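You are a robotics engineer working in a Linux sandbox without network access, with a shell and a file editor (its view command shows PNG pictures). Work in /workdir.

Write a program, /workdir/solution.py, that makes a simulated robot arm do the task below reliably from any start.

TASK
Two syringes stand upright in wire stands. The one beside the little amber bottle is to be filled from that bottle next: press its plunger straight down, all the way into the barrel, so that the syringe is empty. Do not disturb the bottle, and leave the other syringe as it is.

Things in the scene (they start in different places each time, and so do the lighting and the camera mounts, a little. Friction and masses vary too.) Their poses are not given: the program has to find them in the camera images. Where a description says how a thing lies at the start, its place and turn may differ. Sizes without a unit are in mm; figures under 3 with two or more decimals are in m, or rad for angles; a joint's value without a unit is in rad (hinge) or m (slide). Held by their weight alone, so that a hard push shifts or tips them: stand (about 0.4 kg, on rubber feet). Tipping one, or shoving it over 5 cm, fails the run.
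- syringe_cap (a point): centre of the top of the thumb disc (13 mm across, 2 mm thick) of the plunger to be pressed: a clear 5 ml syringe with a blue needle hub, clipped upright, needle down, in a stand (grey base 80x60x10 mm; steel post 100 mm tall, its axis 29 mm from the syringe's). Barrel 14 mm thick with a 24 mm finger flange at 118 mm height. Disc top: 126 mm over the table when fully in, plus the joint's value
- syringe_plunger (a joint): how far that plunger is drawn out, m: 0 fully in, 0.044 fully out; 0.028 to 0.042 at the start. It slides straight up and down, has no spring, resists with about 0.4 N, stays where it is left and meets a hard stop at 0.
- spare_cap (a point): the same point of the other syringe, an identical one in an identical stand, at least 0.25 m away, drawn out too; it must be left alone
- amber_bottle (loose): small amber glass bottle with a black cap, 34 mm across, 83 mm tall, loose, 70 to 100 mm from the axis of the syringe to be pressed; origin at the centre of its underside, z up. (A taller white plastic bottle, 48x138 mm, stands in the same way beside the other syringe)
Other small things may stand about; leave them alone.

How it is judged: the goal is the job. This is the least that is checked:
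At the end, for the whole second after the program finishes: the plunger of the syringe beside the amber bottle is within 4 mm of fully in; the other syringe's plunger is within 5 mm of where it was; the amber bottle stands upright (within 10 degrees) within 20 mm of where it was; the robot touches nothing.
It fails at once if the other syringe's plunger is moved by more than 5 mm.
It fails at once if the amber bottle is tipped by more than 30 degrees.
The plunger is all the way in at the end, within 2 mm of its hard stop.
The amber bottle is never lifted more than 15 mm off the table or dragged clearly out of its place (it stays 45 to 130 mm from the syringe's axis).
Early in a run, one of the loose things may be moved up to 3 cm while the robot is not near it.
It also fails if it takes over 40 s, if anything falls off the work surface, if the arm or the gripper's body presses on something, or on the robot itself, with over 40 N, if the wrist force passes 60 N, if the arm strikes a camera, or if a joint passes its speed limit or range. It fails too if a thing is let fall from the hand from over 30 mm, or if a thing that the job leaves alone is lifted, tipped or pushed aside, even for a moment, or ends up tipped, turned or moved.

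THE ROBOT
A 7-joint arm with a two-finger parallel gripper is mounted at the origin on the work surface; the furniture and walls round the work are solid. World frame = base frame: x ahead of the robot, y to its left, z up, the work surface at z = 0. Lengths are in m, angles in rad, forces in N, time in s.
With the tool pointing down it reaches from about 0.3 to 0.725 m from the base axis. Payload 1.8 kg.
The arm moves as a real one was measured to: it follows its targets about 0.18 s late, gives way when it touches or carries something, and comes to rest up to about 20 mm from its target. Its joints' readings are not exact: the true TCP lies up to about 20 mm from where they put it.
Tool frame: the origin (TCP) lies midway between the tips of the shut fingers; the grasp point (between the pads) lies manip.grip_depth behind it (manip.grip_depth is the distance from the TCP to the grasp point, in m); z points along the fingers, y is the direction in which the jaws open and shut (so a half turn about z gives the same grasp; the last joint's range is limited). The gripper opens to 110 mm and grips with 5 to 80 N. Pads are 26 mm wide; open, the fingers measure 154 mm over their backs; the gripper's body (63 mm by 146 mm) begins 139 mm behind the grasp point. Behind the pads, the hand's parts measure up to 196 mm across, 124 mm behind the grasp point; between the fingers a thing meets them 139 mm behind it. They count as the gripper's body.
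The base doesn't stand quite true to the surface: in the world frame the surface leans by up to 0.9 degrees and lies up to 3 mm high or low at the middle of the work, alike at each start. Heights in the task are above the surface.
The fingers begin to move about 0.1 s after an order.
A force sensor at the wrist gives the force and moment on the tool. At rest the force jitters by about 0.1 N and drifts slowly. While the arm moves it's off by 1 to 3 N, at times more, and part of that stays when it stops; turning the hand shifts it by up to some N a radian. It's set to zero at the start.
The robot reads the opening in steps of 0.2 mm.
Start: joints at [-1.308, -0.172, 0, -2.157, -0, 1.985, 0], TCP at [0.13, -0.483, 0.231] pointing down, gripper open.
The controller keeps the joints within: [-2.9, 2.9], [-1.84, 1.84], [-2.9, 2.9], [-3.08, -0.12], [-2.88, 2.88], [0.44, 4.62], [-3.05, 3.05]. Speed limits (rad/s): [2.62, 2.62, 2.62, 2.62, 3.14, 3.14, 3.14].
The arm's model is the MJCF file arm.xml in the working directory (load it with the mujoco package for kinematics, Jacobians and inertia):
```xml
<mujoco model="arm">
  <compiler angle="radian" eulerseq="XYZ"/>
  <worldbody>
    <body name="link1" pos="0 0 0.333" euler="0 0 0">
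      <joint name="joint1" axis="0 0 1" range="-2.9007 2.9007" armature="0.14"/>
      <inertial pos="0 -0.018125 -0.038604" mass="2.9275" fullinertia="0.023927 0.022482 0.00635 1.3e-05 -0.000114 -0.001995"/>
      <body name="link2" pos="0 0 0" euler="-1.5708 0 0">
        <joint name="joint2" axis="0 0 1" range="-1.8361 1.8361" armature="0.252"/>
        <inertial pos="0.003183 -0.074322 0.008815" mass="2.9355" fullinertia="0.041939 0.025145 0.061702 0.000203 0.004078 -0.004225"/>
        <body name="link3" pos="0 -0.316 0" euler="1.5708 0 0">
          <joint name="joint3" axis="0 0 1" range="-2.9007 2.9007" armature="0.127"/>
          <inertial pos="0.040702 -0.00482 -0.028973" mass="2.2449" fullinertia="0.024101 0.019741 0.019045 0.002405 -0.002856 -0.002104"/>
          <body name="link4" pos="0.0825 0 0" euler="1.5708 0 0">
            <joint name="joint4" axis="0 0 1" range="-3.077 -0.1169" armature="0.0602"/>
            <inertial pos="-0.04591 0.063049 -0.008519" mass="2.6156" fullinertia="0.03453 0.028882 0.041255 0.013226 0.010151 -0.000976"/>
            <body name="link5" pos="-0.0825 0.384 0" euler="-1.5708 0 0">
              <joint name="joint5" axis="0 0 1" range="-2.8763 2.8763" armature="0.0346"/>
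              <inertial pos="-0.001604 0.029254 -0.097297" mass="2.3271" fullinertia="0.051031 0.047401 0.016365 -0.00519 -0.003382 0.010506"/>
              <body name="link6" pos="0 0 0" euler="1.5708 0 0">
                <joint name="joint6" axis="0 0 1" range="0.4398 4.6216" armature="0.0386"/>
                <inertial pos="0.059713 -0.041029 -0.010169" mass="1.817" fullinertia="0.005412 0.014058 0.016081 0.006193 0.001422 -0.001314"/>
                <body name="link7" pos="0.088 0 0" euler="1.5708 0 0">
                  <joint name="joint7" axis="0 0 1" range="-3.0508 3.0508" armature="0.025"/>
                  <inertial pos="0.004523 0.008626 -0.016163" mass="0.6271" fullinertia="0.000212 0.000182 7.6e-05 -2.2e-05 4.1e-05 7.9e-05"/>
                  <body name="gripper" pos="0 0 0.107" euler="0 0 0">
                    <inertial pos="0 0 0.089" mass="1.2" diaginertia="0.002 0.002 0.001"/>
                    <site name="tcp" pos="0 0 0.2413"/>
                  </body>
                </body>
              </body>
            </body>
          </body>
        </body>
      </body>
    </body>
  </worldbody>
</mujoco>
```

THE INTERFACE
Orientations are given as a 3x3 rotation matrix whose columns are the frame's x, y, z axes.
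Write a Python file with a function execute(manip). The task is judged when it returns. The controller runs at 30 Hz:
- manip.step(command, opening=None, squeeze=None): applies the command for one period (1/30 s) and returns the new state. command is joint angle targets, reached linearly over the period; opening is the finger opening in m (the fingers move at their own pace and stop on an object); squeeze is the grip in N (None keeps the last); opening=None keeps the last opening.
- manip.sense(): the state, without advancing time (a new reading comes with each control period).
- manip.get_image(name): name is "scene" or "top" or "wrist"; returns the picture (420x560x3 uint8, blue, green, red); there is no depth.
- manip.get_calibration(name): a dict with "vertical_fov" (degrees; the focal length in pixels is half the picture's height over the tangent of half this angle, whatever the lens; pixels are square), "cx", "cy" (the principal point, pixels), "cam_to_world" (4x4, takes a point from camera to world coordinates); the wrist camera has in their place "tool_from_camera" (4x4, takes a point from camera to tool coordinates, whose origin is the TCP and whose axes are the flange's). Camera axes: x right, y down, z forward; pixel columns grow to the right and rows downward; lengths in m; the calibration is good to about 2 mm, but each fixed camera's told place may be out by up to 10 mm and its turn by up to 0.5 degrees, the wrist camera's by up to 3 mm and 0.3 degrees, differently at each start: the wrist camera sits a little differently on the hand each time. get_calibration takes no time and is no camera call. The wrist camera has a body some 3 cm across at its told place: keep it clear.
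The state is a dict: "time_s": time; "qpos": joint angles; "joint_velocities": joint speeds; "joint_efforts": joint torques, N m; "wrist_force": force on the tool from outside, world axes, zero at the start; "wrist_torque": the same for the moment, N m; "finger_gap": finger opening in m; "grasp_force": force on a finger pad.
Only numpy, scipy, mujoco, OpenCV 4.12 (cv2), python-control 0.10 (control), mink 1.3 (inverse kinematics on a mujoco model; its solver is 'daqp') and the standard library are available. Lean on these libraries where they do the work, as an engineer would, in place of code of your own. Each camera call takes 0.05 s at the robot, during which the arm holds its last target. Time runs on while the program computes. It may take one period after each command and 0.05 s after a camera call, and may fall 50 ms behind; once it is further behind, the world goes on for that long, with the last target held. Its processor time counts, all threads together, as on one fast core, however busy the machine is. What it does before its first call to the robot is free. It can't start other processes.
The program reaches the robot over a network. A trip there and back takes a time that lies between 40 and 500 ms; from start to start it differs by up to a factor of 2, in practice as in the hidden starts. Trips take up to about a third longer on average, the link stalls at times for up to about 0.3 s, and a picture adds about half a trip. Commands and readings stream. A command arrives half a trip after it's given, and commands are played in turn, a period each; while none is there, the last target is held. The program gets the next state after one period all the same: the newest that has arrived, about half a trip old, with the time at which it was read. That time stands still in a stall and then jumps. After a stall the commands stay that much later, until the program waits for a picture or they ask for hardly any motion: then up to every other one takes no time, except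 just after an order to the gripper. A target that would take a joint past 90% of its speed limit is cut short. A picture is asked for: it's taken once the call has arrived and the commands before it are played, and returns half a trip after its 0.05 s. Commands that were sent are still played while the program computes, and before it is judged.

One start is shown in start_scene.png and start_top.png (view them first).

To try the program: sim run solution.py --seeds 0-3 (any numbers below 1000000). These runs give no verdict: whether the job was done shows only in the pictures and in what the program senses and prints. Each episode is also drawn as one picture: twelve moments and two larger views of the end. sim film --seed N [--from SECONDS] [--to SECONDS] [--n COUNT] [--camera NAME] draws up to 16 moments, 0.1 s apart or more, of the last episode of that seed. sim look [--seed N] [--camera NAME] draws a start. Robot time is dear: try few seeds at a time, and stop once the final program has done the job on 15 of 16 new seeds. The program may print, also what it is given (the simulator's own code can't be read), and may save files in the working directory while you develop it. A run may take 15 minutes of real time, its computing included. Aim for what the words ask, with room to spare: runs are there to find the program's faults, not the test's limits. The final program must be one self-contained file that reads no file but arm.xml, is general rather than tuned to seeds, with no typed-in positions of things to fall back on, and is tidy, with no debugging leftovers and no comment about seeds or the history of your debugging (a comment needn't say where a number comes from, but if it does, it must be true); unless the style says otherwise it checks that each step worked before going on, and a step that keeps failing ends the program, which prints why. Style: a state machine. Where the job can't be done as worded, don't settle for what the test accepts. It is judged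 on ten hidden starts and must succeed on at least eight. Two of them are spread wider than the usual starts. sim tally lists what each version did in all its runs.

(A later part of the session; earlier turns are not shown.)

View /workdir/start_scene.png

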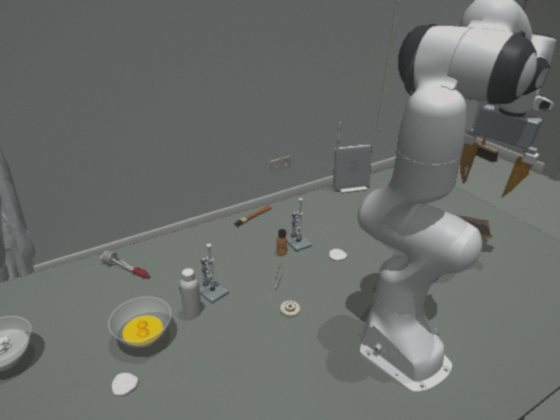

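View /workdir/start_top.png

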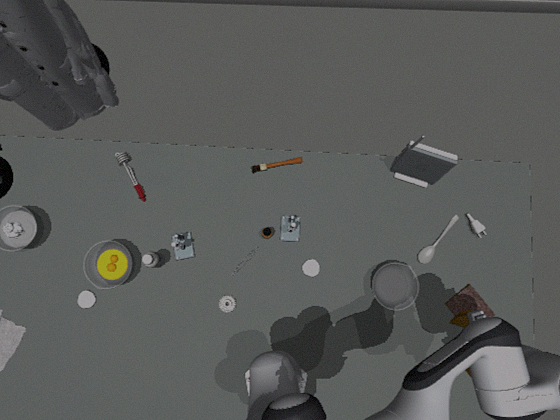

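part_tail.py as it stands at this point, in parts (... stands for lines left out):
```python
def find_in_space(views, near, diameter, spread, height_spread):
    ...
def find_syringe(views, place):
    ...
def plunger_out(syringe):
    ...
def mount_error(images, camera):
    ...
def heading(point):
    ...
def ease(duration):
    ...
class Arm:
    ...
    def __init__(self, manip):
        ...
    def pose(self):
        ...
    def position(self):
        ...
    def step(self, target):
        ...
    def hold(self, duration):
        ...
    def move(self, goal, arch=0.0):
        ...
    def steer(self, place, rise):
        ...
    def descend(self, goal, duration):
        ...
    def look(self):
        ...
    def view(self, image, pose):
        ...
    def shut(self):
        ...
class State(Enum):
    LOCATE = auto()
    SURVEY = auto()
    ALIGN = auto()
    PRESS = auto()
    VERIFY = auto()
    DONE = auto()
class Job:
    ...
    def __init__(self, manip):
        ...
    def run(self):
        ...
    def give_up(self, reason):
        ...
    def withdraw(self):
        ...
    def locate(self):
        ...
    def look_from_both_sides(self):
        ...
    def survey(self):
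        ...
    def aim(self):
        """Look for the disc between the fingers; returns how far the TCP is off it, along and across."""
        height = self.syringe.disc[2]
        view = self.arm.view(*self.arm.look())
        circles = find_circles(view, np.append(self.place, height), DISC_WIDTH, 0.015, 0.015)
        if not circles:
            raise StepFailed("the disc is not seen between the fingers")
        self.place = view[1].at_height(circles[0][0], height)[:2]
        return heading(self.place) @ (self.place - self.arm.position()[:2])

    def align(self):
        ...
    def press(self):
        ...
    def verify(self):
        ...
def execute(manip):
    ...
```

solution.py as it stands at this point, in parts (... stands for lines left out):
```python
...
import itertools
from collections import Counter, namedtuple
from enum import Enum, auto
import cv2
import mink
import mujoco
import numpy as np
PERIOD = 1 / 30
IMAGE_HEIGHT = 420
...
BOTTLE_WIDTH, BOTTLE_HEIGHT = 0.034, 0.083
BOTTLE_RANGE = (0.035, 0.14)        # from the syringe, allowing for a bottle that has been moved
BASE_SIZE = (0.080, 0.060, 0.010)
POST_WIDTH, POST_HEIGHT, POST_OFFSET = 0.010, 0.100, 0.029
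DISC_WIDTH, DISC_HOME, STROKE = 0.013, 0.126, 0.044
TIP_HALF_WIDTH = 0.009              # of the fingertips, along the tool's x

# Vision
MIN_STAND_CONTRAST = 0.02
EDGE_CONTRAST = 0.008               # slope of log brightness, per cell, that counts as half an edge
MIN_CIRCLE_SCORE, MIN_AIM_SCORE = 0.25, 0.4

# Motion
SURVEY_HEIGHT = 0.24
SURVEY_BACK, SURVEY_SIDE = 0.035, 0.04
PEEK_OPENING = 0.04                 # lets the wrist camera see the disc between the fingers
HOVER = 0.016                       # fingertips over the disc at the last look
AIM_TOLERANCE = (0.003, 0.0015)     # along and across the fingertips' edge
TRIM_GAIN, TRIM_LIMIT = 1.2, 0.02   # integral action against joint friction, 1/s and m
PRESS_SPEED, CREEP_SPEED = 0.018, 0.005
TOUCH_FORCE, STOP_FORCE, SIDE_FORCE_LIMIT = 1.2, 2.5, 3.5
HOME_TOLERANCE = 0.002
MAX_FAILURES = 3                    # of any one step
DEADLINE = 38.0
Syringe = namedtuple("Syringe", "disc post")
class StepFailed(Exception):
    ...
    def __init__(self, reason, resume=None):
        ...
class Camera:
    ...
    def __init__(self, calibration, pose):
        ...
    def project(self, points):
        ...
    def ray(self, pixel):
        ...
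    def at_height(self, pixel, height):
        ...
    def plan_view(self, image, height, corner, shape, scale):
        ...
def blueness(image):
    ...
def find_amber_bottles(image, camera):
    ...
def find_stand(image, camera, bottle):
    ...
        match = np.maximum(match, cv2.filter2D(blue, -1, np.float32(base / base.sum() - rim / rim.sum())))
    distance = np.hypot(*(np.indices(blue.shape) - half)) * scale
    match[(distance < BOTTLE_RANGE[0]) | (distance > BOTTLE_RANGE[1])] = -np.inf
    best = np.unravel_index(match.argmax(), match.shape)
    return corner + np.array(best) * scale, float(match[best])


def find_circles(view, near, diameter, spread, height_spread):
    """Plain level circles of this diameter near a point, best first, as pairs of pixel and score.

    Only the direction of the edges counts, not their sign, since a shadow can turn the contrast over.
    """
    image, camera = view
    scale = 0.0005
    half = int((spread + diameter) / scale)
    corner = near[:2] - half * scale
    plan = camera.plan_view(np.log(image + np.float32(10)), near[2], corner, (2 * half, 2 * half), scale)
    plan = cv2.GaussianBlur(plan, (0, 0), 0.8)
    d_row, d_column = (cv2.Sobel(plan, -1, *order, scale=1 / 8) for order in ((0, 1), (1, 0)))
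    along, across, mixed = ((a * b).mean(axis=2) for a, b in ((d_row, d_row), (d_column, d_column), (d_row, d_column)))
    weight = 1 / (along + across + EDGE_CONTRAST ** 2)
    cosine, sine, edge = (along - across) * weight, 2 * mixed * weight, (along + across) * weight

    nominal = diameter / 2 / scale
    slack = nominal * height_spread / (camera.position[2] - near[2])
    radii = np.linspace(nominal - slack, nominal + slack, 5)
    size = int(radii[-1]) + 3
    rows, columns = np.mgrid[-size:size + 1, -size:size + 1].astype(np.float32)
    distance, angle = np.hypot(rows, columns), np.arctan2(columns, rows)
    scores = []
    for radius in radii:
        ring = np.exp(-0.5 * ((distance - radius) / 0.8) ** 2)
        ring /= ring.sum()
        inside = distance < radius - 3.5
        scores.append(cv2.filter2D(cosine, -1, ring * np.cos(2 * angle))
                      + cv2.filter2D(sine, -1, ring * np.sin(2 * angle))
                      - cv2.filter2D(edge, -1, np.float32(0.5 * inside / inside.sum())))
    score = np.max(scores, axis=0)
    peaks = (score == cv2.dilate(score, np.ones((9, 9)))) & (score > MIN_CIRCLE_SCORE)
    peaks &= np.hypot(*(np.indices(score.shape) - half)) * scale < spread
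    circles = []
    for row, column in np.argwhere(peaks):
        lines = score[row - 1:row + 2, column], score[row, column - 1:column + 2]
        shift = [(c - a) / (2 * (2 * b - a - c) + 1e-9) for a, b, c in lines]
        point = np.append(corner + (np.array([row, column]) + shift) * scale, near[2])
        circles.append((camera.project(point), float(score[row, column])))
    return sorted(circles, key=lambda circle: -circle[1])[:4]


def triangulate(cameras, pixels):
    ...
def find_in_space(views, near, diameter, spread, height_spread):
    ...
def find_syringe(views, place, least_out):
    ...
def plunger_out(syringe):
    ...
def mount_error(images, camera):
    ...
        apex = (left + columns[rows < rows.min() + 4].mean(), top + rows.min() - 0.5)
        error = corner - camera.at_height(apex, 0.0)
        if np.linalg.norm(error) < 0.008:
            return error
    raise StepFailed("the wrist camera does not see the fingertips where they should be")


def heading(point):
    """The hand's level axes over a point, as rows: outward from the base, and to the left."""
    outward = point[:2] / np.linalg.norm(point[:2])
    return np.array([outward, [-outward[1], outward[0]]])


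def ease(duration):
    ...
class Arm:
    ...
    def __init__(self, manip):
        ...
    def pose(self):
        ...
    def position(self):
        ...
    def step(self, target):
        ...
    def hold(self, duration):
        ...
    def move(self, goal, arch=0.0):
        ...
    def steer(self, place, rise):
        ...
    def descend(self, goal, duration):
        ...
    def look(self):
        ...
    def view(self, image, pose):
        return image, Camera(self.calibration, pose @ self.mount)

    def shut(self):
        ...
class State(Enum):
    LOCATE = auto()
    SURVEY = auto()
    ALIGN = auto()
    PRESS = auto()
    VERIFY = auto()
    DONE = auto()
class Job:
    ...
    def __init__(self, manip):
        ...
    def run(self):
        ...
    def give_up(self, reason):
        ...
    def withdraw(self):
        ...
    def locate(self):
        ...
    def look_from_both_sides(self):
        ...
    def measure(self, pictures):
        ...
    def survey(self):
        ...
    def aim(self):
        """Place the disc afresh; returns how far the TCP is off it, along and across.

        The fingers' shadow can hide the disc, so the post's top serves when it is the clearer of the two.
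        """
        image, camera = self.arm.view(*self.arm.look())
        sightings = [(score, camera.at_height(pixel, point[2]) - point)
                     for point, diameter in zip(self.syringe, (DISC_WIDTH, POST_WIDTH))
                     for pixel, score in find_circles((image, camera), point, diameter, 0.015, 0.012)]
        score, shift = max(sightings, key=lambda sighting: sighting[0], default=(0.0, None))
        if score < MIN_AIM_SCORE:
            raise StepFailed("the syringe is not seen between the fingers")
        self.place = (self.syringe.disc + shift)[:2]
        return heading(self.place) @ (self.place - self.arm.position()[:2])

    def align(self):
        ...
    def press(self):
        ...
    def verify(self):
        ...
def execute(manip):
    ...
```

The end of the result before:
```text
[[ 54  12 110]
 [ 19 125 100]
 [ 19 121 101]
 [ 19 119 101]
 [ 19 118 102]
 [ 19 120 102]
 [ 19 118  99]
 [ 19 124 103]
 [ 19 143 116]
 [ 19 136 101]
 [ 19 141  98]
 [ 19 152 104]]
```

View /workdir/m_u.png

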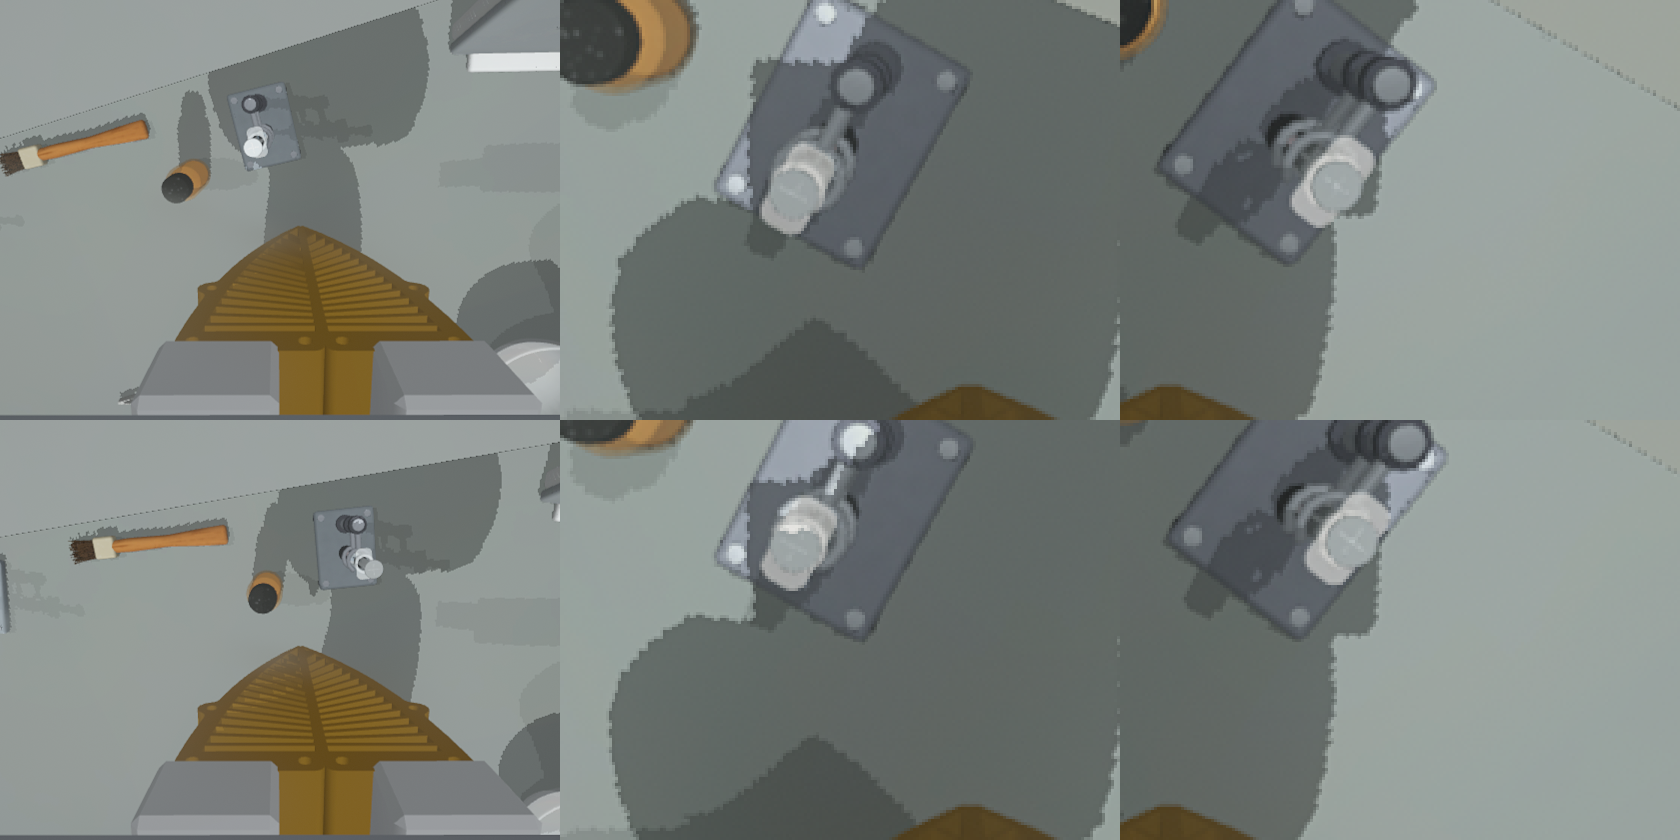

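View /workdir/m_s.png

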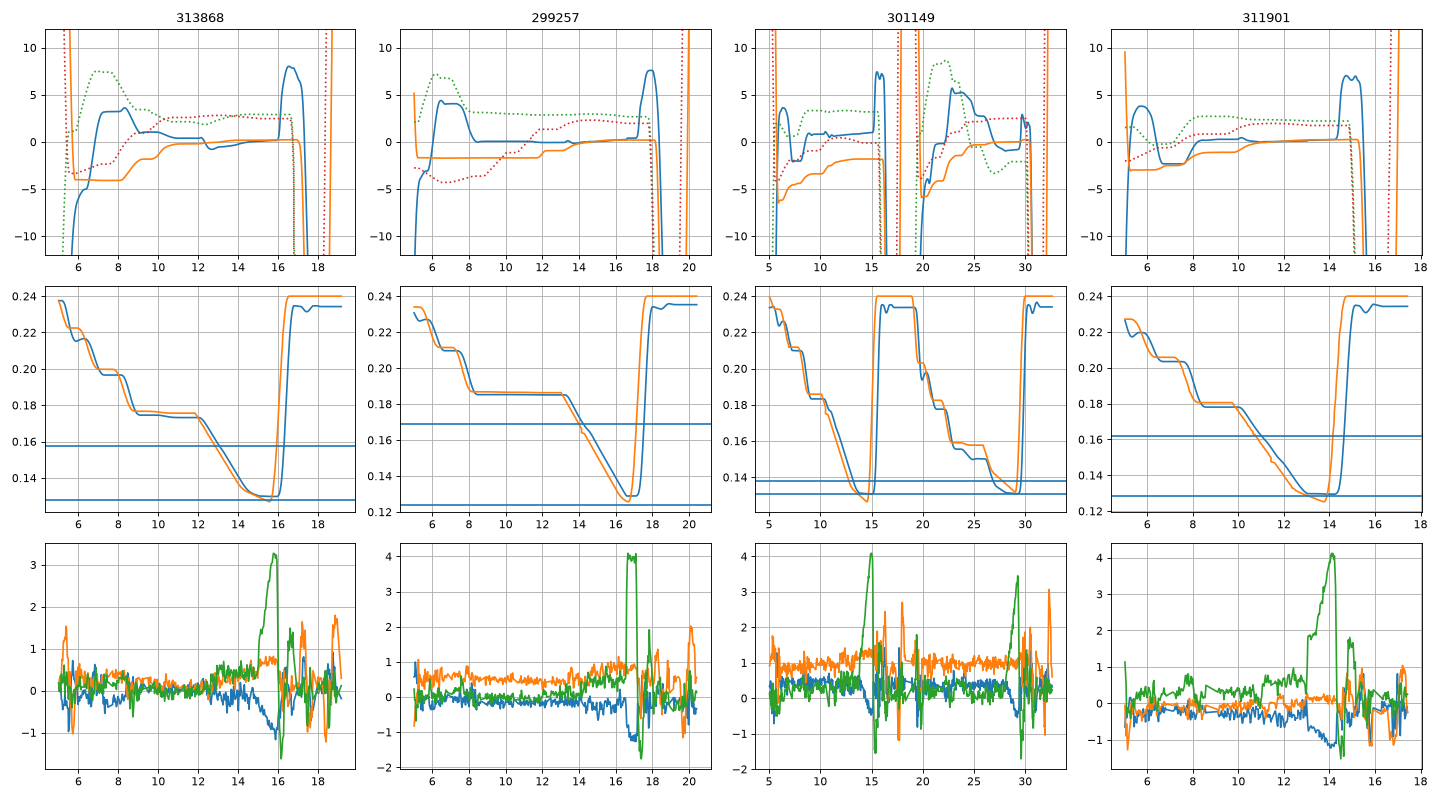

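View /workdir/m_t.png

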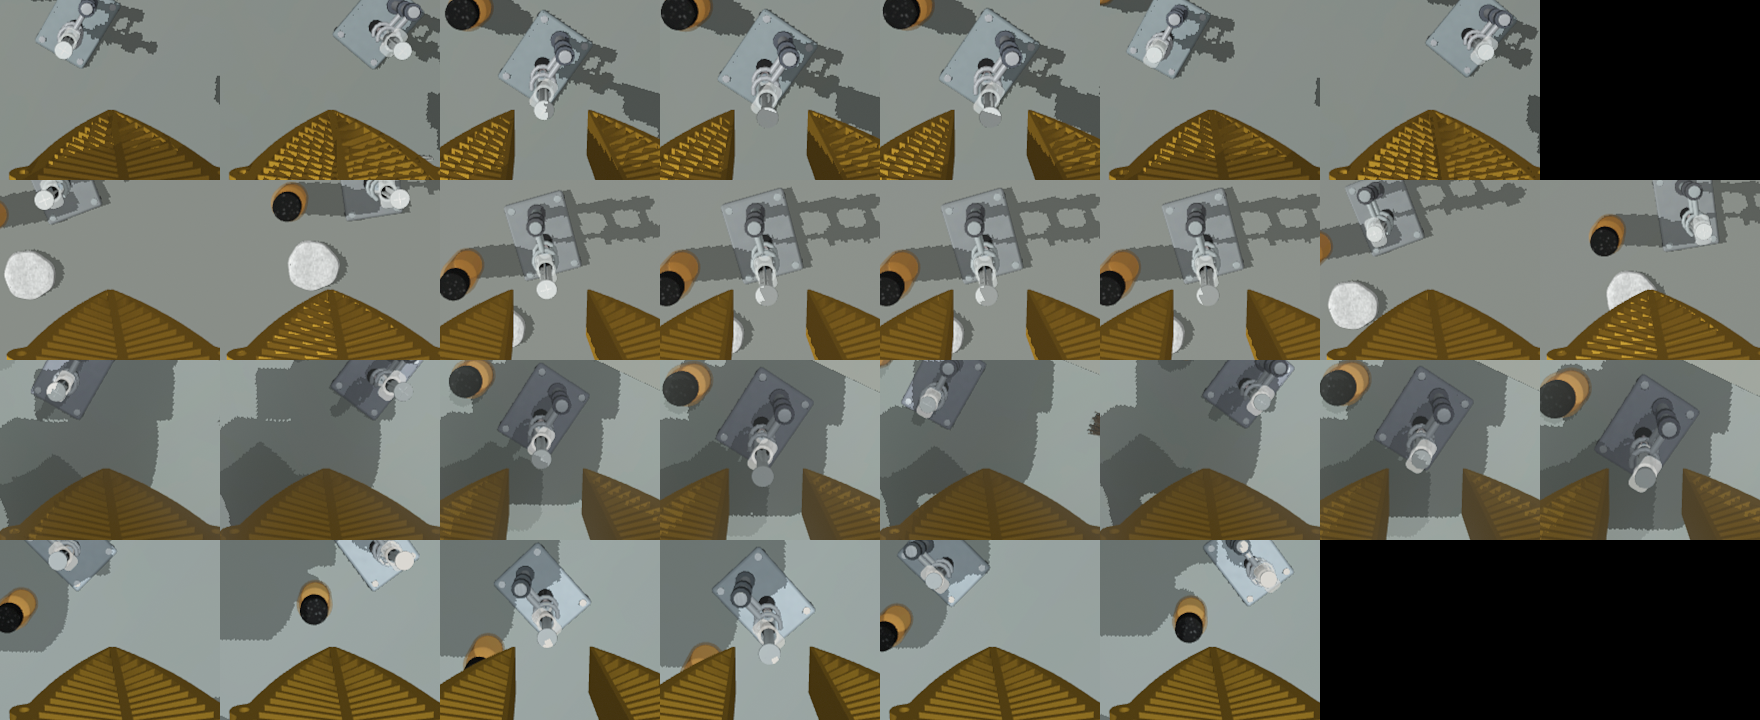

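```bash
cd /workdir; cat > ev2.py <<'E'
import sys,cv2,numpy as np,pickle,p1, solution as S
np.set_printoptions(precision=1,suppress=True)
crops=[]
for f in sys.argv[1:]:
    cal,log,shots,place,syr=pickle.load(open(f'd/r_{f}.pkl','rb')); print(f)
    W=[s for s in shots if s[0]=='wrist']
    mount=np.array(cal['wrist']['tool_from_camera']); mount[:3,3]+=S.mount_error([s[1] for s in W[:2]],S.Camera(cal['wrist'],mount))
    V=[(im,S.Camera(cal['wrist'],p1.fk(st['qpos'])@mount)) for n,im,st in W if st['finger_gap']<0.01]
    if place is None: place=p1.fk(W[0][2]['qpos'])[:2,3]
    for i in range(0,len(V),2):
        v=V[i:i+2]; s=S.find_syringe(v,place,-0.004); print(s.disc*1000,(s.disc-s.post)*1000,round(S.plunger_out(s)*1000,1))
        for im,cam in v:
            c=S.find_circles((im,cam),np.append(place,.148),.013,.075,.05); print('    ',[(p.round(1).tolist(),round(sc,2)) for p,sc in c])
            u,w=np.int32(cam.project(s.disc)); z=cv2.resize(im[w-22:w+22,u-22:u+22],None,fx=8,fy=8,interpolation=cv2.INTER_NEAREST)
            a=np.linspace(0,6.28,24); ring=cam.project(s.disc+0.0065*np.c_[np.cos(a),np.sin(a),0*a])
            for p in ring: cv2.circle(z,np.int32((p-(u-22,w-22)+.5)*8),2,(0,0,255),-1)
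            crops.append(z)
crops+=[crops[0]*0]*(-len(crops)%4)
cv2.imwrite('m_t.png',np.vstack([np.hstack(crops[i:i+4]) for i in range(0,len(crops),4)]))
E
python ev2.py 301149 299257 311901
```

View /workdir/m_t.png

```text
301149
[652.1 277.  167.9] [-30.8   5.8  62.7] 36.7
     [([245.2, 151.6], 0.48), ([180.8, 122.7], 0.37), ([244.6, 121.8], 0.36), ([252.7, 111.9], 0.32)]
     [([372.9, 151.2], 0.47), ([382.0, 112.8], 0.46), ([343.6, 165.0], 0.4), ([357.8, 172.7], 0.37)]
[651.1 277.  138.4] [-31.1   6.7  33.8] 7.8
     [([256.8, 127.8], 0.45), ([238.0, 163.2], 0.4), ([234.5, 169.8], 0.37), ([249.6, 110.0], 0.36)]
     [([351.0, 161.4], 0.54), ([369.9, 126.1], 0.42), ([305.0, 173.5], 0.39), ([366.9, 100.7], 0.37)]
[651.2 277.  137.8] [-31.4   6.2  32. ] 6.0
     [([215.4, 158.6], 0.41), ([174.8, 118.8], 0.37), ([235.1, 147.2], 0.36), ([238.3, 141.8], 0.35)]
     [([357.2, 163.7], 0.47), ([356.0, 139.9], 0.45), ([373.4, 108.2], 0.45), ([307.8, 158.1], 0.45)]
299257
[ 392.6 -179.9  169.1] [-29.8   6.8  71.5] 45.5
     [([233.3, 140.0], 0.73), ([264.9, 107.2], 0.54), ([228.6, 96.2], 0.54), ([300.1, 100.8], 0.51)]
     [([369.4, 138.7], 0.75), ([359.7, 107.1], 0.55), ([350.7, 93.4], 0.55), ([390.1, 111.4], 0.47)]
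[ 392.3 -180.6  125.6] [-29.5   5.4  27. ] 1.0
     [([244.1, 173.7], 0.72), ([267.8, 141.4], 0.52), ([232.7, 135.3], 0.51), ([303.1, 134.6], 0.49)]
     [([353.1, 171.2], 0.79), ([344.8, 131.5], 0.53), ([355.3, 144.0], 0.5), ([385.3, 142.6], 0.49)]
311901
[ 583.2 -322.7  162.2] [-28.7  -4.5  60.1] 34.1
     [([247.1, 140.8], 0.84), ([227.8, 108.6], 0.54), ([299.8, 50.7], 0.5), ([230.6, 124.9], 0.36)]
     [([374.1, 140.4], 0.84), ([340.5, 103.8], 0.6), ([397.2, 55.9], 0.5), ([357.2, 108.3], 0.41)]
[ 582.6 -324.1  129.7] [-28.4  -5.5  26.9] 0.9
     [([243.2, 160.6], 0.73), ([221.1, 131.9], 0.5), ([266.0, 170.4], 0.42), ([225.1, 218.4], 0.3)]
     [([358.3, 159.2], 0.82), ([390.4, 73.1], 0.5), ([350.8, 125.7], 0.37), ([336.8, 105.9], 0.36)]
```

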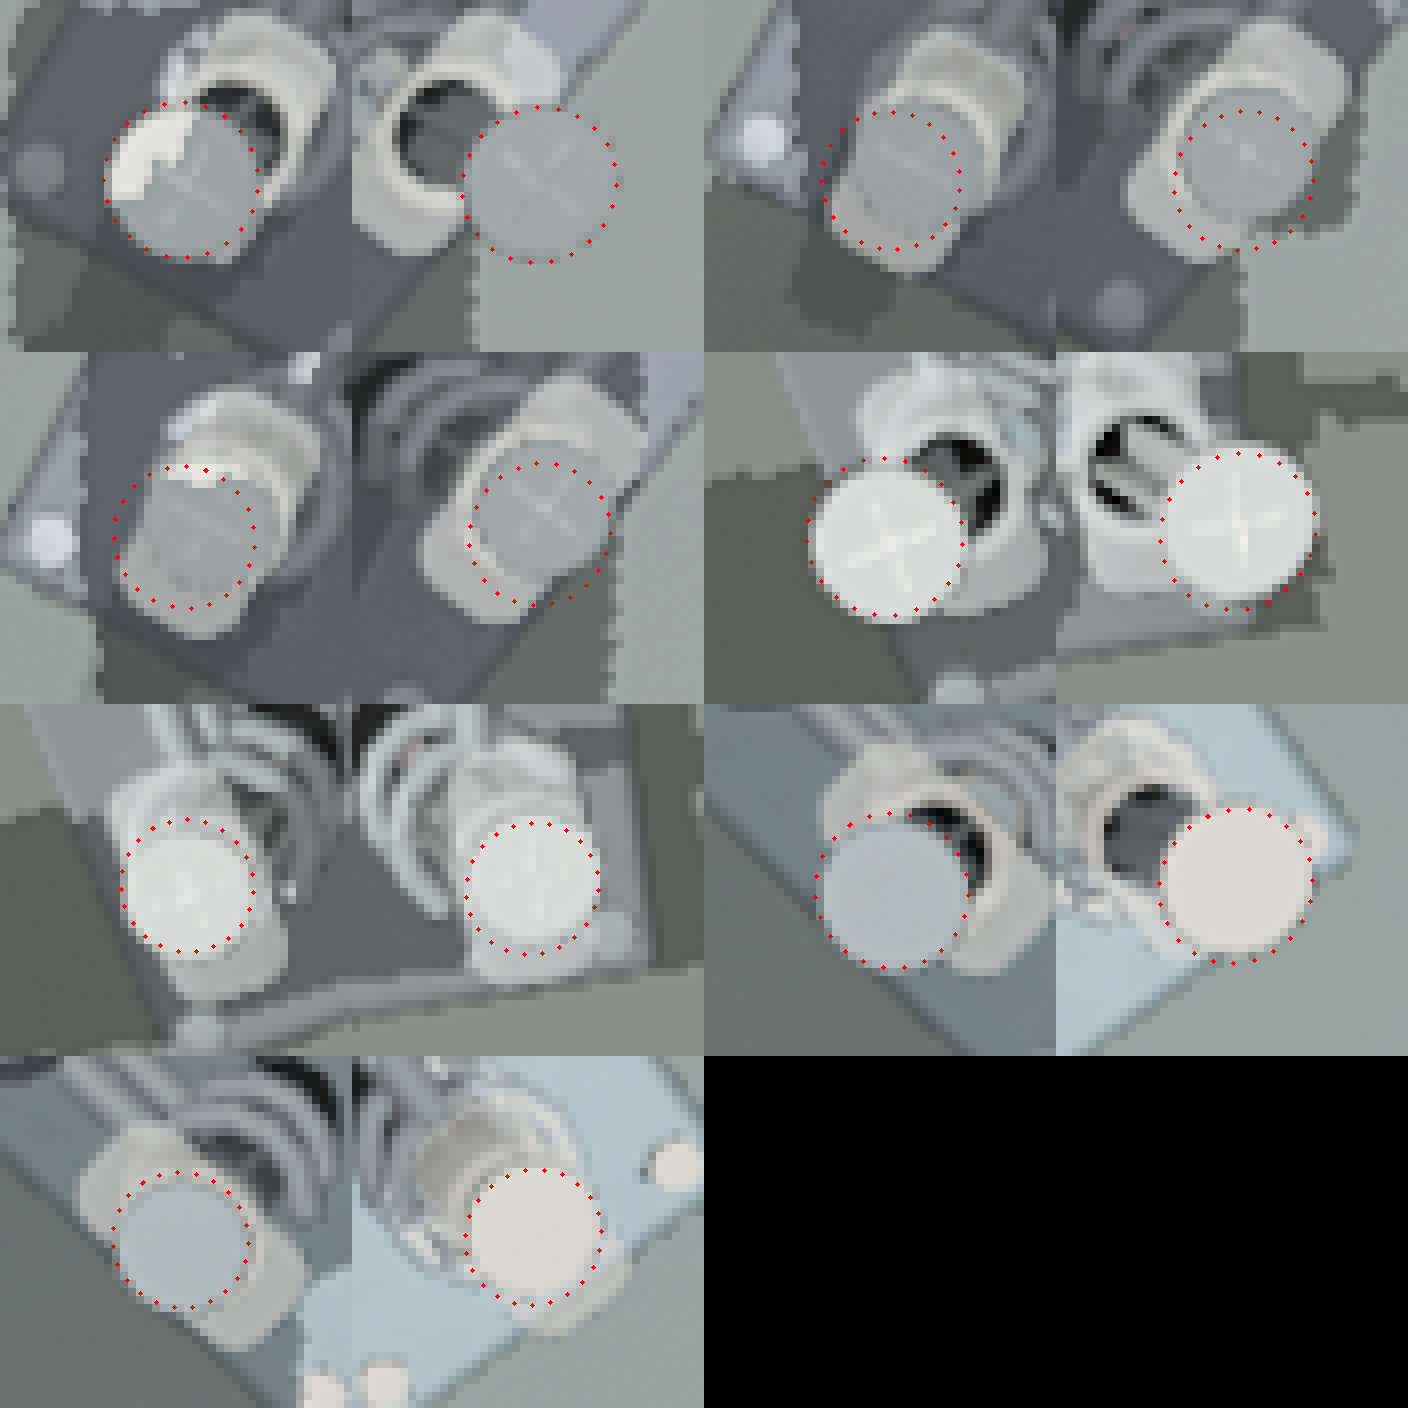

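```bash
cd /workdir; cp solution.py old1.py; python - <<'E'
s=open('solution.py').read()
def rep(a,b):
    global s
    assert s.count(a)==1,a
    s=s.replace(a,b)
a=s.index('def find_circles'); b=s.index('def heading')
s=s[:a]+'''def circle_map(view, near, diameter, spread):
    """How well a plain level circle fits, up to 1, on a square grid of cells round a point and at its height.

    Only the direction of the edges counts, not their sign, since a shadow can turn the contrast over.
    """
    image, camera = view
    size = int(diameter / 2 / CELL) + 4
    half = int(spread / CELL) + size
    plan = camera.plan_view(image, near[2], near[:2] - half * CELL, (2 * half + 1,) * 2, CELL)
    plan = cv2.GaussianBlur(plan, (0, 0), 0.8)
    d_row, d_column = (cv2.Sobel(plan, -1, *order, scale=1 / 8) for order in ((0, 1), (1, 0)))
    mean = np.full((1, 3), 1 / 3)
    along, across, mixed = (cv2.transform(product, mean) for product in (d_row ** 2, d_column ** 2, d_row * d_column))
    weight = 1 / (cv2.dilate(along + across, np.ones((3, 3))) + EDGE_CONTRAST ** 2)

    rows, columns = np.mgrid[-size:size + 1, -size:size + 1].astype(np.float32)
    beyond, angle = np.hypot(rows, columns) - diameter / 2 / CELL, np.arctan2(columns, rows)
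    ring, inside = np.exp(-0.5 * (beyond / 0.6) ** 2), np.float32(beyond < -3.5)
    score = (cv2.filter2D((along - across) * weight, -1, ring * np.cos(2 * angle) / ring.sum())
             + cv2.filter2D(2 * mixed * weight, -1, ring * np.sin(2 * angle) / ring.sum())
             - cv2.filter2D((along + across) * weight, -1, 0.5 * inside / inside.sum()))
    return score[size:-size, size:-size]


def refine(score, index):
    """The place of a peak of a score array to a fraction of a cell, measured from the array's middle."""
    peak = np.array(index) - (np.array(score.shape) - 1) / 2
    for axis, step in enumerate(np.eye(score.ndim, dtype=int)):
        if 0 < index[axis] < score.shape[axis] - 1:
            before, at, after = (score[tuple(index + k * step)] for k in (-1, 0, 1))
            peak[axis] += np.clip((after - before) / (2 * (2 * at - before - after) + 1e-9), -0.5, 0.5)
    return peak


def find_circles(view, near, diameter, spread):
    """The few best level circles near a point and at its height, as pairs of score and point."""
    score = circle_map(view, near, diameter, spread)
    peaks = np.argwhere((score == cv2.dilate(score, np.ones((9, 9)))) & (score > MIN_CIRCLE_SCORE))
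    best = sorted(peaks, key=lambda index: -score[tuple(index)])[:6]
    return [(score[tuple(index)], near + np.append(refine(score, index) * CELL, 0)) for index in best]


def find_post(views, place):
    """The top of a stand's post near a place (x, y), and for each view the small shift that makes it agree."""
    near = np.append(place, POST_HEIGHT)
    origins = [camera.position for _, camera in views]
    found = []
    for circles in itertools.product(*(find_circles(view, near, POST_WIDTH, 0.09) for view in views)):
        scores, points = zip(*circles)
        rays = [point - origin for point, origin in zip(points, origins)]
        normals = [np.eye(3) - np.outer(ray, ray) / (ray @ ray) for ray in rays]
        post = np.linalg.solve(sum(normals), sum(normal @ origin for normal, origin in zip(normals, origins)))
        shifts = [normal @ (origin - post) for normal, origin in zip(normals, origins)]
        if np.linalg.norm(shifts[0]) < 0.003 and abs(post[2] - POST_HEIGHT) < 0.035:
            found.append((sum(scores), post, shifts))
    if not found:
        raise StepFailed("the wrist camera does not see the stand's post")
    return max(found, key=lambda candidate: candidate[0])[1:]


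def find_syringe(views, place, least_out):
    """The post near a place (x, y), and the thumb disc that fits best in all views beside and above it.

    Asking that the plunger be at least least_out keeps the barrel's rim from passing for the disc.
    """
    post, shifts = find_post(views, place)
    layer = 0.002
    heights = DISC_HOME - POST_HEIGHT + np.arange(least_out, STROKE + 0.008, layer)
    score = np.mean([[circle_map(view, post + shift + (0, 0, height), DISC_WIDTH, POST_OFFSET + 0.006)
                      for height in heights] for view, shift in zip(views, shifts)], axis=0)
    distance = np.hypot(*(np.indices(score.shape[1:]) - score.shape[1] // 2)) * CELL
    allowed = np.where(abs(distance - POST_OFFSET) < 0.005, score, -1)
    best = np.unravel_index(allowed.argmax(), score.shape)
    if score[best] < MIN_CIRCLE_SCORE:
        raise StepFailed("the wrist camera does not see the thumb disc")
    up, *level = refine(score, best)
    return Syringe(post + np.append(np.array(level) * CELL, heights.mean() + up * layer), post)


def plunger_out(syringe):
    """How far the plunger is drawn out, from the disc's height over the post."""
    return syringe.disc[2] - syringe.post[2] - (DISC_HOME - POST_HEIGHT)


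def mount_error(images, camera):
    """Where the wrist camera really sits less where it is told to, from the shut fingertips' near corner."""
    corner = np.array([TIP_HALF_WIDTH, 0.0, 0.0])
    left, top = np.int32(camera.project(corner)) - 20
    finger = np.ones((40, 40), bool)
    for image in images:
        window = image[top:top + 40, left:left + 40].astype(float)
        orange = window[..., 2] - window[..., 0]
        finger &= orange > max(12, 0.5 * np.median(orange[-6:, 12:28]))
    rows, columns = np.nonzero(cv2.morphologyEx(np.uint8(finger), cv2.MORPH_OPEN, np.ones((3, 3))))
    if len(rows):
        apex = (left + columns[rows < rows.min() + 4].mean(), top + rows.min() - 0.5)
        error = corner - camera.at_height(apex, 0.0)
        if np.linalg.norm(error) < 0.008:
            return error
    raise StepFailed("the wrist camera does not see the fingertips where they should be")


'''+s[b:]
rep('''        return image, Camera(self.calibration, pose @ self.mount)''','''        """A picture as log brightness, with the camera that took it."""
        return np.log(image + np.float32(10)), Camera(self.calibration, pose @ self.mount)''')
rep('''        image, camera = self.arm.view(*self.arm.look())
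        sightings = [(score, camera.at_height(pixel, point[2]) - point)
                     for point, diameter in zip(self.syringe, (DISC_WIDTH, POST_WIDTH))
                     for pixel, score in find_circles((image, camera), point, diameter, 0.015, 0.012)]
''','''        view = self.arm.view(*self.arm.look())
        sightings = [(score, seen - point)
                     for point, diameter in zip(self.syringe, (DISC_WIDTH, POST_WIDTH))
                     for score, seen in find_circles(view, point, diameter, 0.012)]
''')
rep("MIN_STAND_CONTRAST = 0.02\n","MIN_STAND_CONTRAST = 0.02\nCELL = 0.0005                       # of the plan views in which circles are sought\n")
rep("0.25, 0.4","0.2, 0.3")
open('solution.py','w').write(s)
E
cat > ev2.py <<'E'
import sys,cv2,numpy as np,pickle,p1,time,os, solution as S
cv2.setNumThreads(1)
np.set_printoptions(precision=1,suppress=True)
crops=[]
S.EDGE_CONTRAST=float(os.environ.get('EC',S.EDGE_CONTRAST))
for f in sys.argv[1:]:
    cal,log,shots,place,syr=pickle.load(open(f'd/r_{f}.pkl','rb'))
    W=[s for s in shots if s[0]=='wrist']
    mount=np.array(cal['wrist']['tool_from_camera']); me=S.mount_error([s[1] for s in W[:2]],S.Camera(cal['wrist'],mount)); mount[:3,3]+=me; print(f,me*1000)
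    V=[(np.log(im+np.float32(10)),S.Camera(cal['wrist'],p1.fk(st['qpos'])@mount)) for n,im,st in W if st['finger_gap']<0.01]
    if place is None: place=p1.fk(W[0][2]['qpos'])[:2,3]
    for i in range(0,len(V),2):
        t=time.time(); v=V[i:i+2]; s=S.find_syringe(v,place,-0.004); t=time.time()-t
        sh=S.find_post(v,place)[1]
        sc=lambda p,d:[round(float(S.circle_map(w,p+h,d,0.0006)[1,1]),2) for w,h in zip(v,sh)]
        print('  ',s.post*1000,(s.disc-s.post)*1000,'OUT',round(S.plunger_out(s)*1000,1),'miss',sh[0]*1000,'disc',sc(s.disc,.013),'post',sc(s.post,.01),[round(float(c[0]),2) for c in S.find_circles(v[0],np.append(place,.1),.01,.09)[:3]],round(t,2))
        if os.environ.get('R'): print([sc(s.disc,d) for d in (.012,.0125,.013,.0135)],[sc(s.post,d) for d in (.009,.0095,.01,.0105)])
        for (im,cam),h in zip(v,sh):
            im=np.uint8(np.exp(im)-9.5)
            u,w=np.int32(cam.project(s.disc)); z=cv2.resize(im[w-18:w+18,u-18:u+18],None,fx=6,fy=6,interpolation=cv2.INTER_NEAREST)
            a=np.linspace(0,6.28,24); ring=cam.project(s.disc+h+0.0065*np.c_[np.cos(a),np.sin(a),0*a])
            for p in ring: cv2.circle(z,np.int32((p-(u-18,w-18)+.5)*6),1,(0,0,255),-1)
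            crops.append(z)
crops+=[crops[0]*0]*(-len(crops)%8)
cv2.imwrite('m_t.png',np.vstack([np.hstack(crops[i:i+8]) for i in range(0,len(crops),8)]))
E
R=1 python ev2.py 301149 299257 311901 291680 313868 328616; EC=0.004 python ev2.py 301149 299257;  python ev2.py 301149 299257 311901 291680 313868 328616 >/dev/null
```

View /workdir/m_t.png

```text
301149 [-0.3  1.3  0. ]
   [682.8 270.6 104. ] [-30.6   6.   62.1] OUT 36.1 miss [-0.5 -0.2 -0. ] disc [0.41, 0.19] post [0.46, 0.62] [0.48, 0.25, 0.24] 0.3
[[0.21, 0.3], [0.33, 0.28], [0.41, 0.19], [0.39, 0.06]] [[0.54, 0.59], [0.55, 0.67], [0.46, 0.62], [0.3, 0.42]]
   [682.2 270.1 104.5] [-29.6   5.6  25.4] OUT -0.6 miss [-0.8 -0.4  0. ] disc [0.29, 0.45] post [0.65, 0.58] [0.63, 0.4, 0.3] 0.28
[[0.08, 0.23], [0.2, 0.37], [0.29, 0.45], [0.31, 0.41]] [[0.63, 0.58], [0.71, 0.65], [0.65, 0.58], [0.47, 0.39]]
   [682.5 270.3 104.9] [-29.6   5.6  25.3] OUT -0.7 miss [-0.7 -0.3 -0. ] disc [0.25, 0.4] post [0.48, 0.59] [0.51, 0.32, 0.3] 0.28
[[0.08, 0.16], [0.18, 0.31], [0.25, 0.4], [0.26, 0.34]] [[0.56, 0.59], [0.57, 0.65], [0.48, 0.59], [0.32, 0.4]]
299257 [ 0.3 -1.2  0. ]
   [ 422.2 -187.    97.9] [-29.7   6.9  70.9] OUT 44.9 miss [-1.   0.4 -0. ] disc [0.45, 0.5] post [0.75, 0.75] [0.68, 0.35, 0.28] 0.27
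[[0.36, 0.36], [0.45, 0.48], [0.45, 0.5], [0.35, 0.39]] [[0.62, 0.51], [0.74, 0.68], [0.75, 0.75], [0.6, 0.68]]
   [ 421.7 -186.3   98.6] [-29.2   5.6  28.3] OUT 2.3 miss [-1.2  0.5  0. ] disc [0.43, 0.45] post [0.75, 0.76] [0.71, 0.3, 0.28] 0.27
[[0.52, 0.52], [0.52, 0.53], [0.43, 0.45], [0.28, 0.32]] [[0.63, 0.55], [0.75, 0.7], [0.75, 0.76], [0.6, 0.66]]
311901 [-1.4 -2.6  0. ]
   [ 611.9 -318.2  101.8] [-29.   -4.7  57.8] OUT 31.8 miss [-0.7  0.4 -0. ] disc [0.41, 0.46] post [0.72, 0.78] [0.72, 0.27, 0.25] 0.29
[[0.4, 0.51], [0.43, 0.53], [0.41, 0.46], [0.34, 0.35]] [[0.6, 0.7], [0.72, 0.81], [0.72, 0.78], [0.57, 0.62]]
   [ 611.1 -318.3  101.1] [-28.9  -5.9  27.5] OUT 1.5 miss [-0.9  0.4  0. ] disc [0.36, 0.41] post [0.71, 0.64] [0.71, 0.3, 0.27] 0.29
[[0.41, 0.57], [0.4, 0.53], [0.36, 0.41], [0.3, 0.26]] [[0.61, 0.51], [0.72, 0.63], [0.71, 0.64], [0.55, 0.52]]
291680 [-2.  -1.4  0. ]
   [ 659.1 -180.6   95.2] [-30.5   4.5  58.7] OUT 32.7 miss [-0.3  0.1 -0. ] disc [0.55, 0.5] post [0.75, 0.67] [0.7, 0.39, 0.28] 0.3
[[0.41, 0.33], [0.51, 0.45], [0.55, 0.5], [0.48, 0.44]] [[0.52, 0.46], [0.69, 0.62], [0.75, 0.67], [0.66, 0.59]]
   [ 658.8 -179.3  101.4] [-29.7   4.3  58.2] OUT 32.2 miss [-0.8  0.2 -0. ] disc [0.51, 0.49] post [0.68, 0.65] [0.67, 0.42, 0.28] 0.31
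[[0.48, 0.44], [0.55, 0.5], [0.51, 0.49], [0.39, 0.38]] [[0.59, 0.5], [0.7, 0.63], [0.68, 0.65], [0.53, 0.52]]
   [ 658.9 -179.3  101.9] [-29.8   4.4  57.5] OUT 31.5 miss [-0.9  0.2 -0.1] disc [0.49, 0.48] post [0.64, 0.63] [0.64, 0.36, 0.27] 0.32
[[0.49, 0.37], [0.54, 0.46], [0.49, 0.48], [0.35, 0.38]] [[0.48, 0.48], [0.62, 0.61], [0.64, 0.63], [0.53, 0.51]]
313868 [ 0.3 -1.8  0. ]
   [547.6 134.7 101.4] [-29.1  10.4  56.2] OUT 30.2 miss [-0.8 -0.3  0. ] disc [0.51, 0.6] post [0.64, 0.72] [0.59, 0.42, 0.35] 0.28
[[0.54, 0.47], [0.58, 0.58], [0.51, 0.6], [0.38, 0.48]] [[0.58, 0.6], [0.68, 0.72], [0.64, 0.72], [0.47, 0.58]]
   [547.1 134.9 100.9] [-28.4   9.7  25.5] OUT -0.5 miss [-1.  -0.3  0.1] disc [0.44, 0.4] post [0.6, 0.71] [0.6, 0.36, 0.26] 0.28
[[0.6, 0.53], [0.55, 0.5], [0.44, 0.4], [0.32, 0.28]] [[0.58, 0.6], [0.66, 0.71], [0.6, 0.71], [0.42, 0.57]]
328616 [-1.4 -1.1  0. ]
   [ 509.9 -176.3  100.1] [-29.7   4.   66.4] OUT 40.4 miss [-1.   0.3  0. ] disc [0.49, 0.53] post [0.63, 0.73] [0.62, 0.24] 0.28
[[0.47, 0.36], [0.52, 0.48], [0.49, 0.53], [0.4, 0.48]] [[0.61, 0.45], [0.68, 0.63], [0.63, 0.73], [0.48, 0.67]]
   [ 509.7 -176.    99.5] [-29.5   2.8  26.9] OUT 0.9 miss [-1.1  0.3  0. ] disc [0.52, 0.63] post [0.55, 0.74] [0.54, 0.28, 0.28] 0.28
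[[0.51, 0.49], [0.55, 0.61], [0.52, 0.63], [0.4, 0.54]] [[0.59, 0.48], [0.62, 0.65], [0.55, 0.74], [0.4, 0.67]]
301149 [-0.3  1.3  0. ]
   [682.8 270.6 104. ] [-30.6   6.   62.1] OUT 36.1 miss [-0.5 -0.2 -0. ] disc [0.39, 0.17] post [0.45, 0.57] [0.47, 0.24, 0.22] 0.28
   [682.2 270.1 104.5] [-29.6   5.6  25.5] OUT -0.5 miss [-0.8 -0.4  0. ] disc [0.27, 0.43] post [0.6, 0.53] [0.58, 0.35, 0.29] 0.28
   [682.5 270.3 104.9] [-29.6   5.6  25.4] OUT -0.6 miss [-0.7 -0.3 -0. ] disc [0.23, 0.38] post [0.47, 0.54] [0.5, 0.3, 0.29] 0.28
299257 [ 0.3 -1.2  0. ]
   [ 422.2 -187.    97.9] [-29.7   6.9  70.9] OUT 44.9 miss [-1.   0.4 -0. ] disc [0.42, 0.47] post [0.71, 0.7] [0.64, 0.35, 0.27] 0.29
   [ 421.7 -186.3   98.6] [-29.2   5.6  28.3] OUT 2.3 miss [-1.2  0.5  0. ] disc [0.4, 0.41] post [0.71, 0.71] [0.67, 0.27, 0.26] 0.29
```

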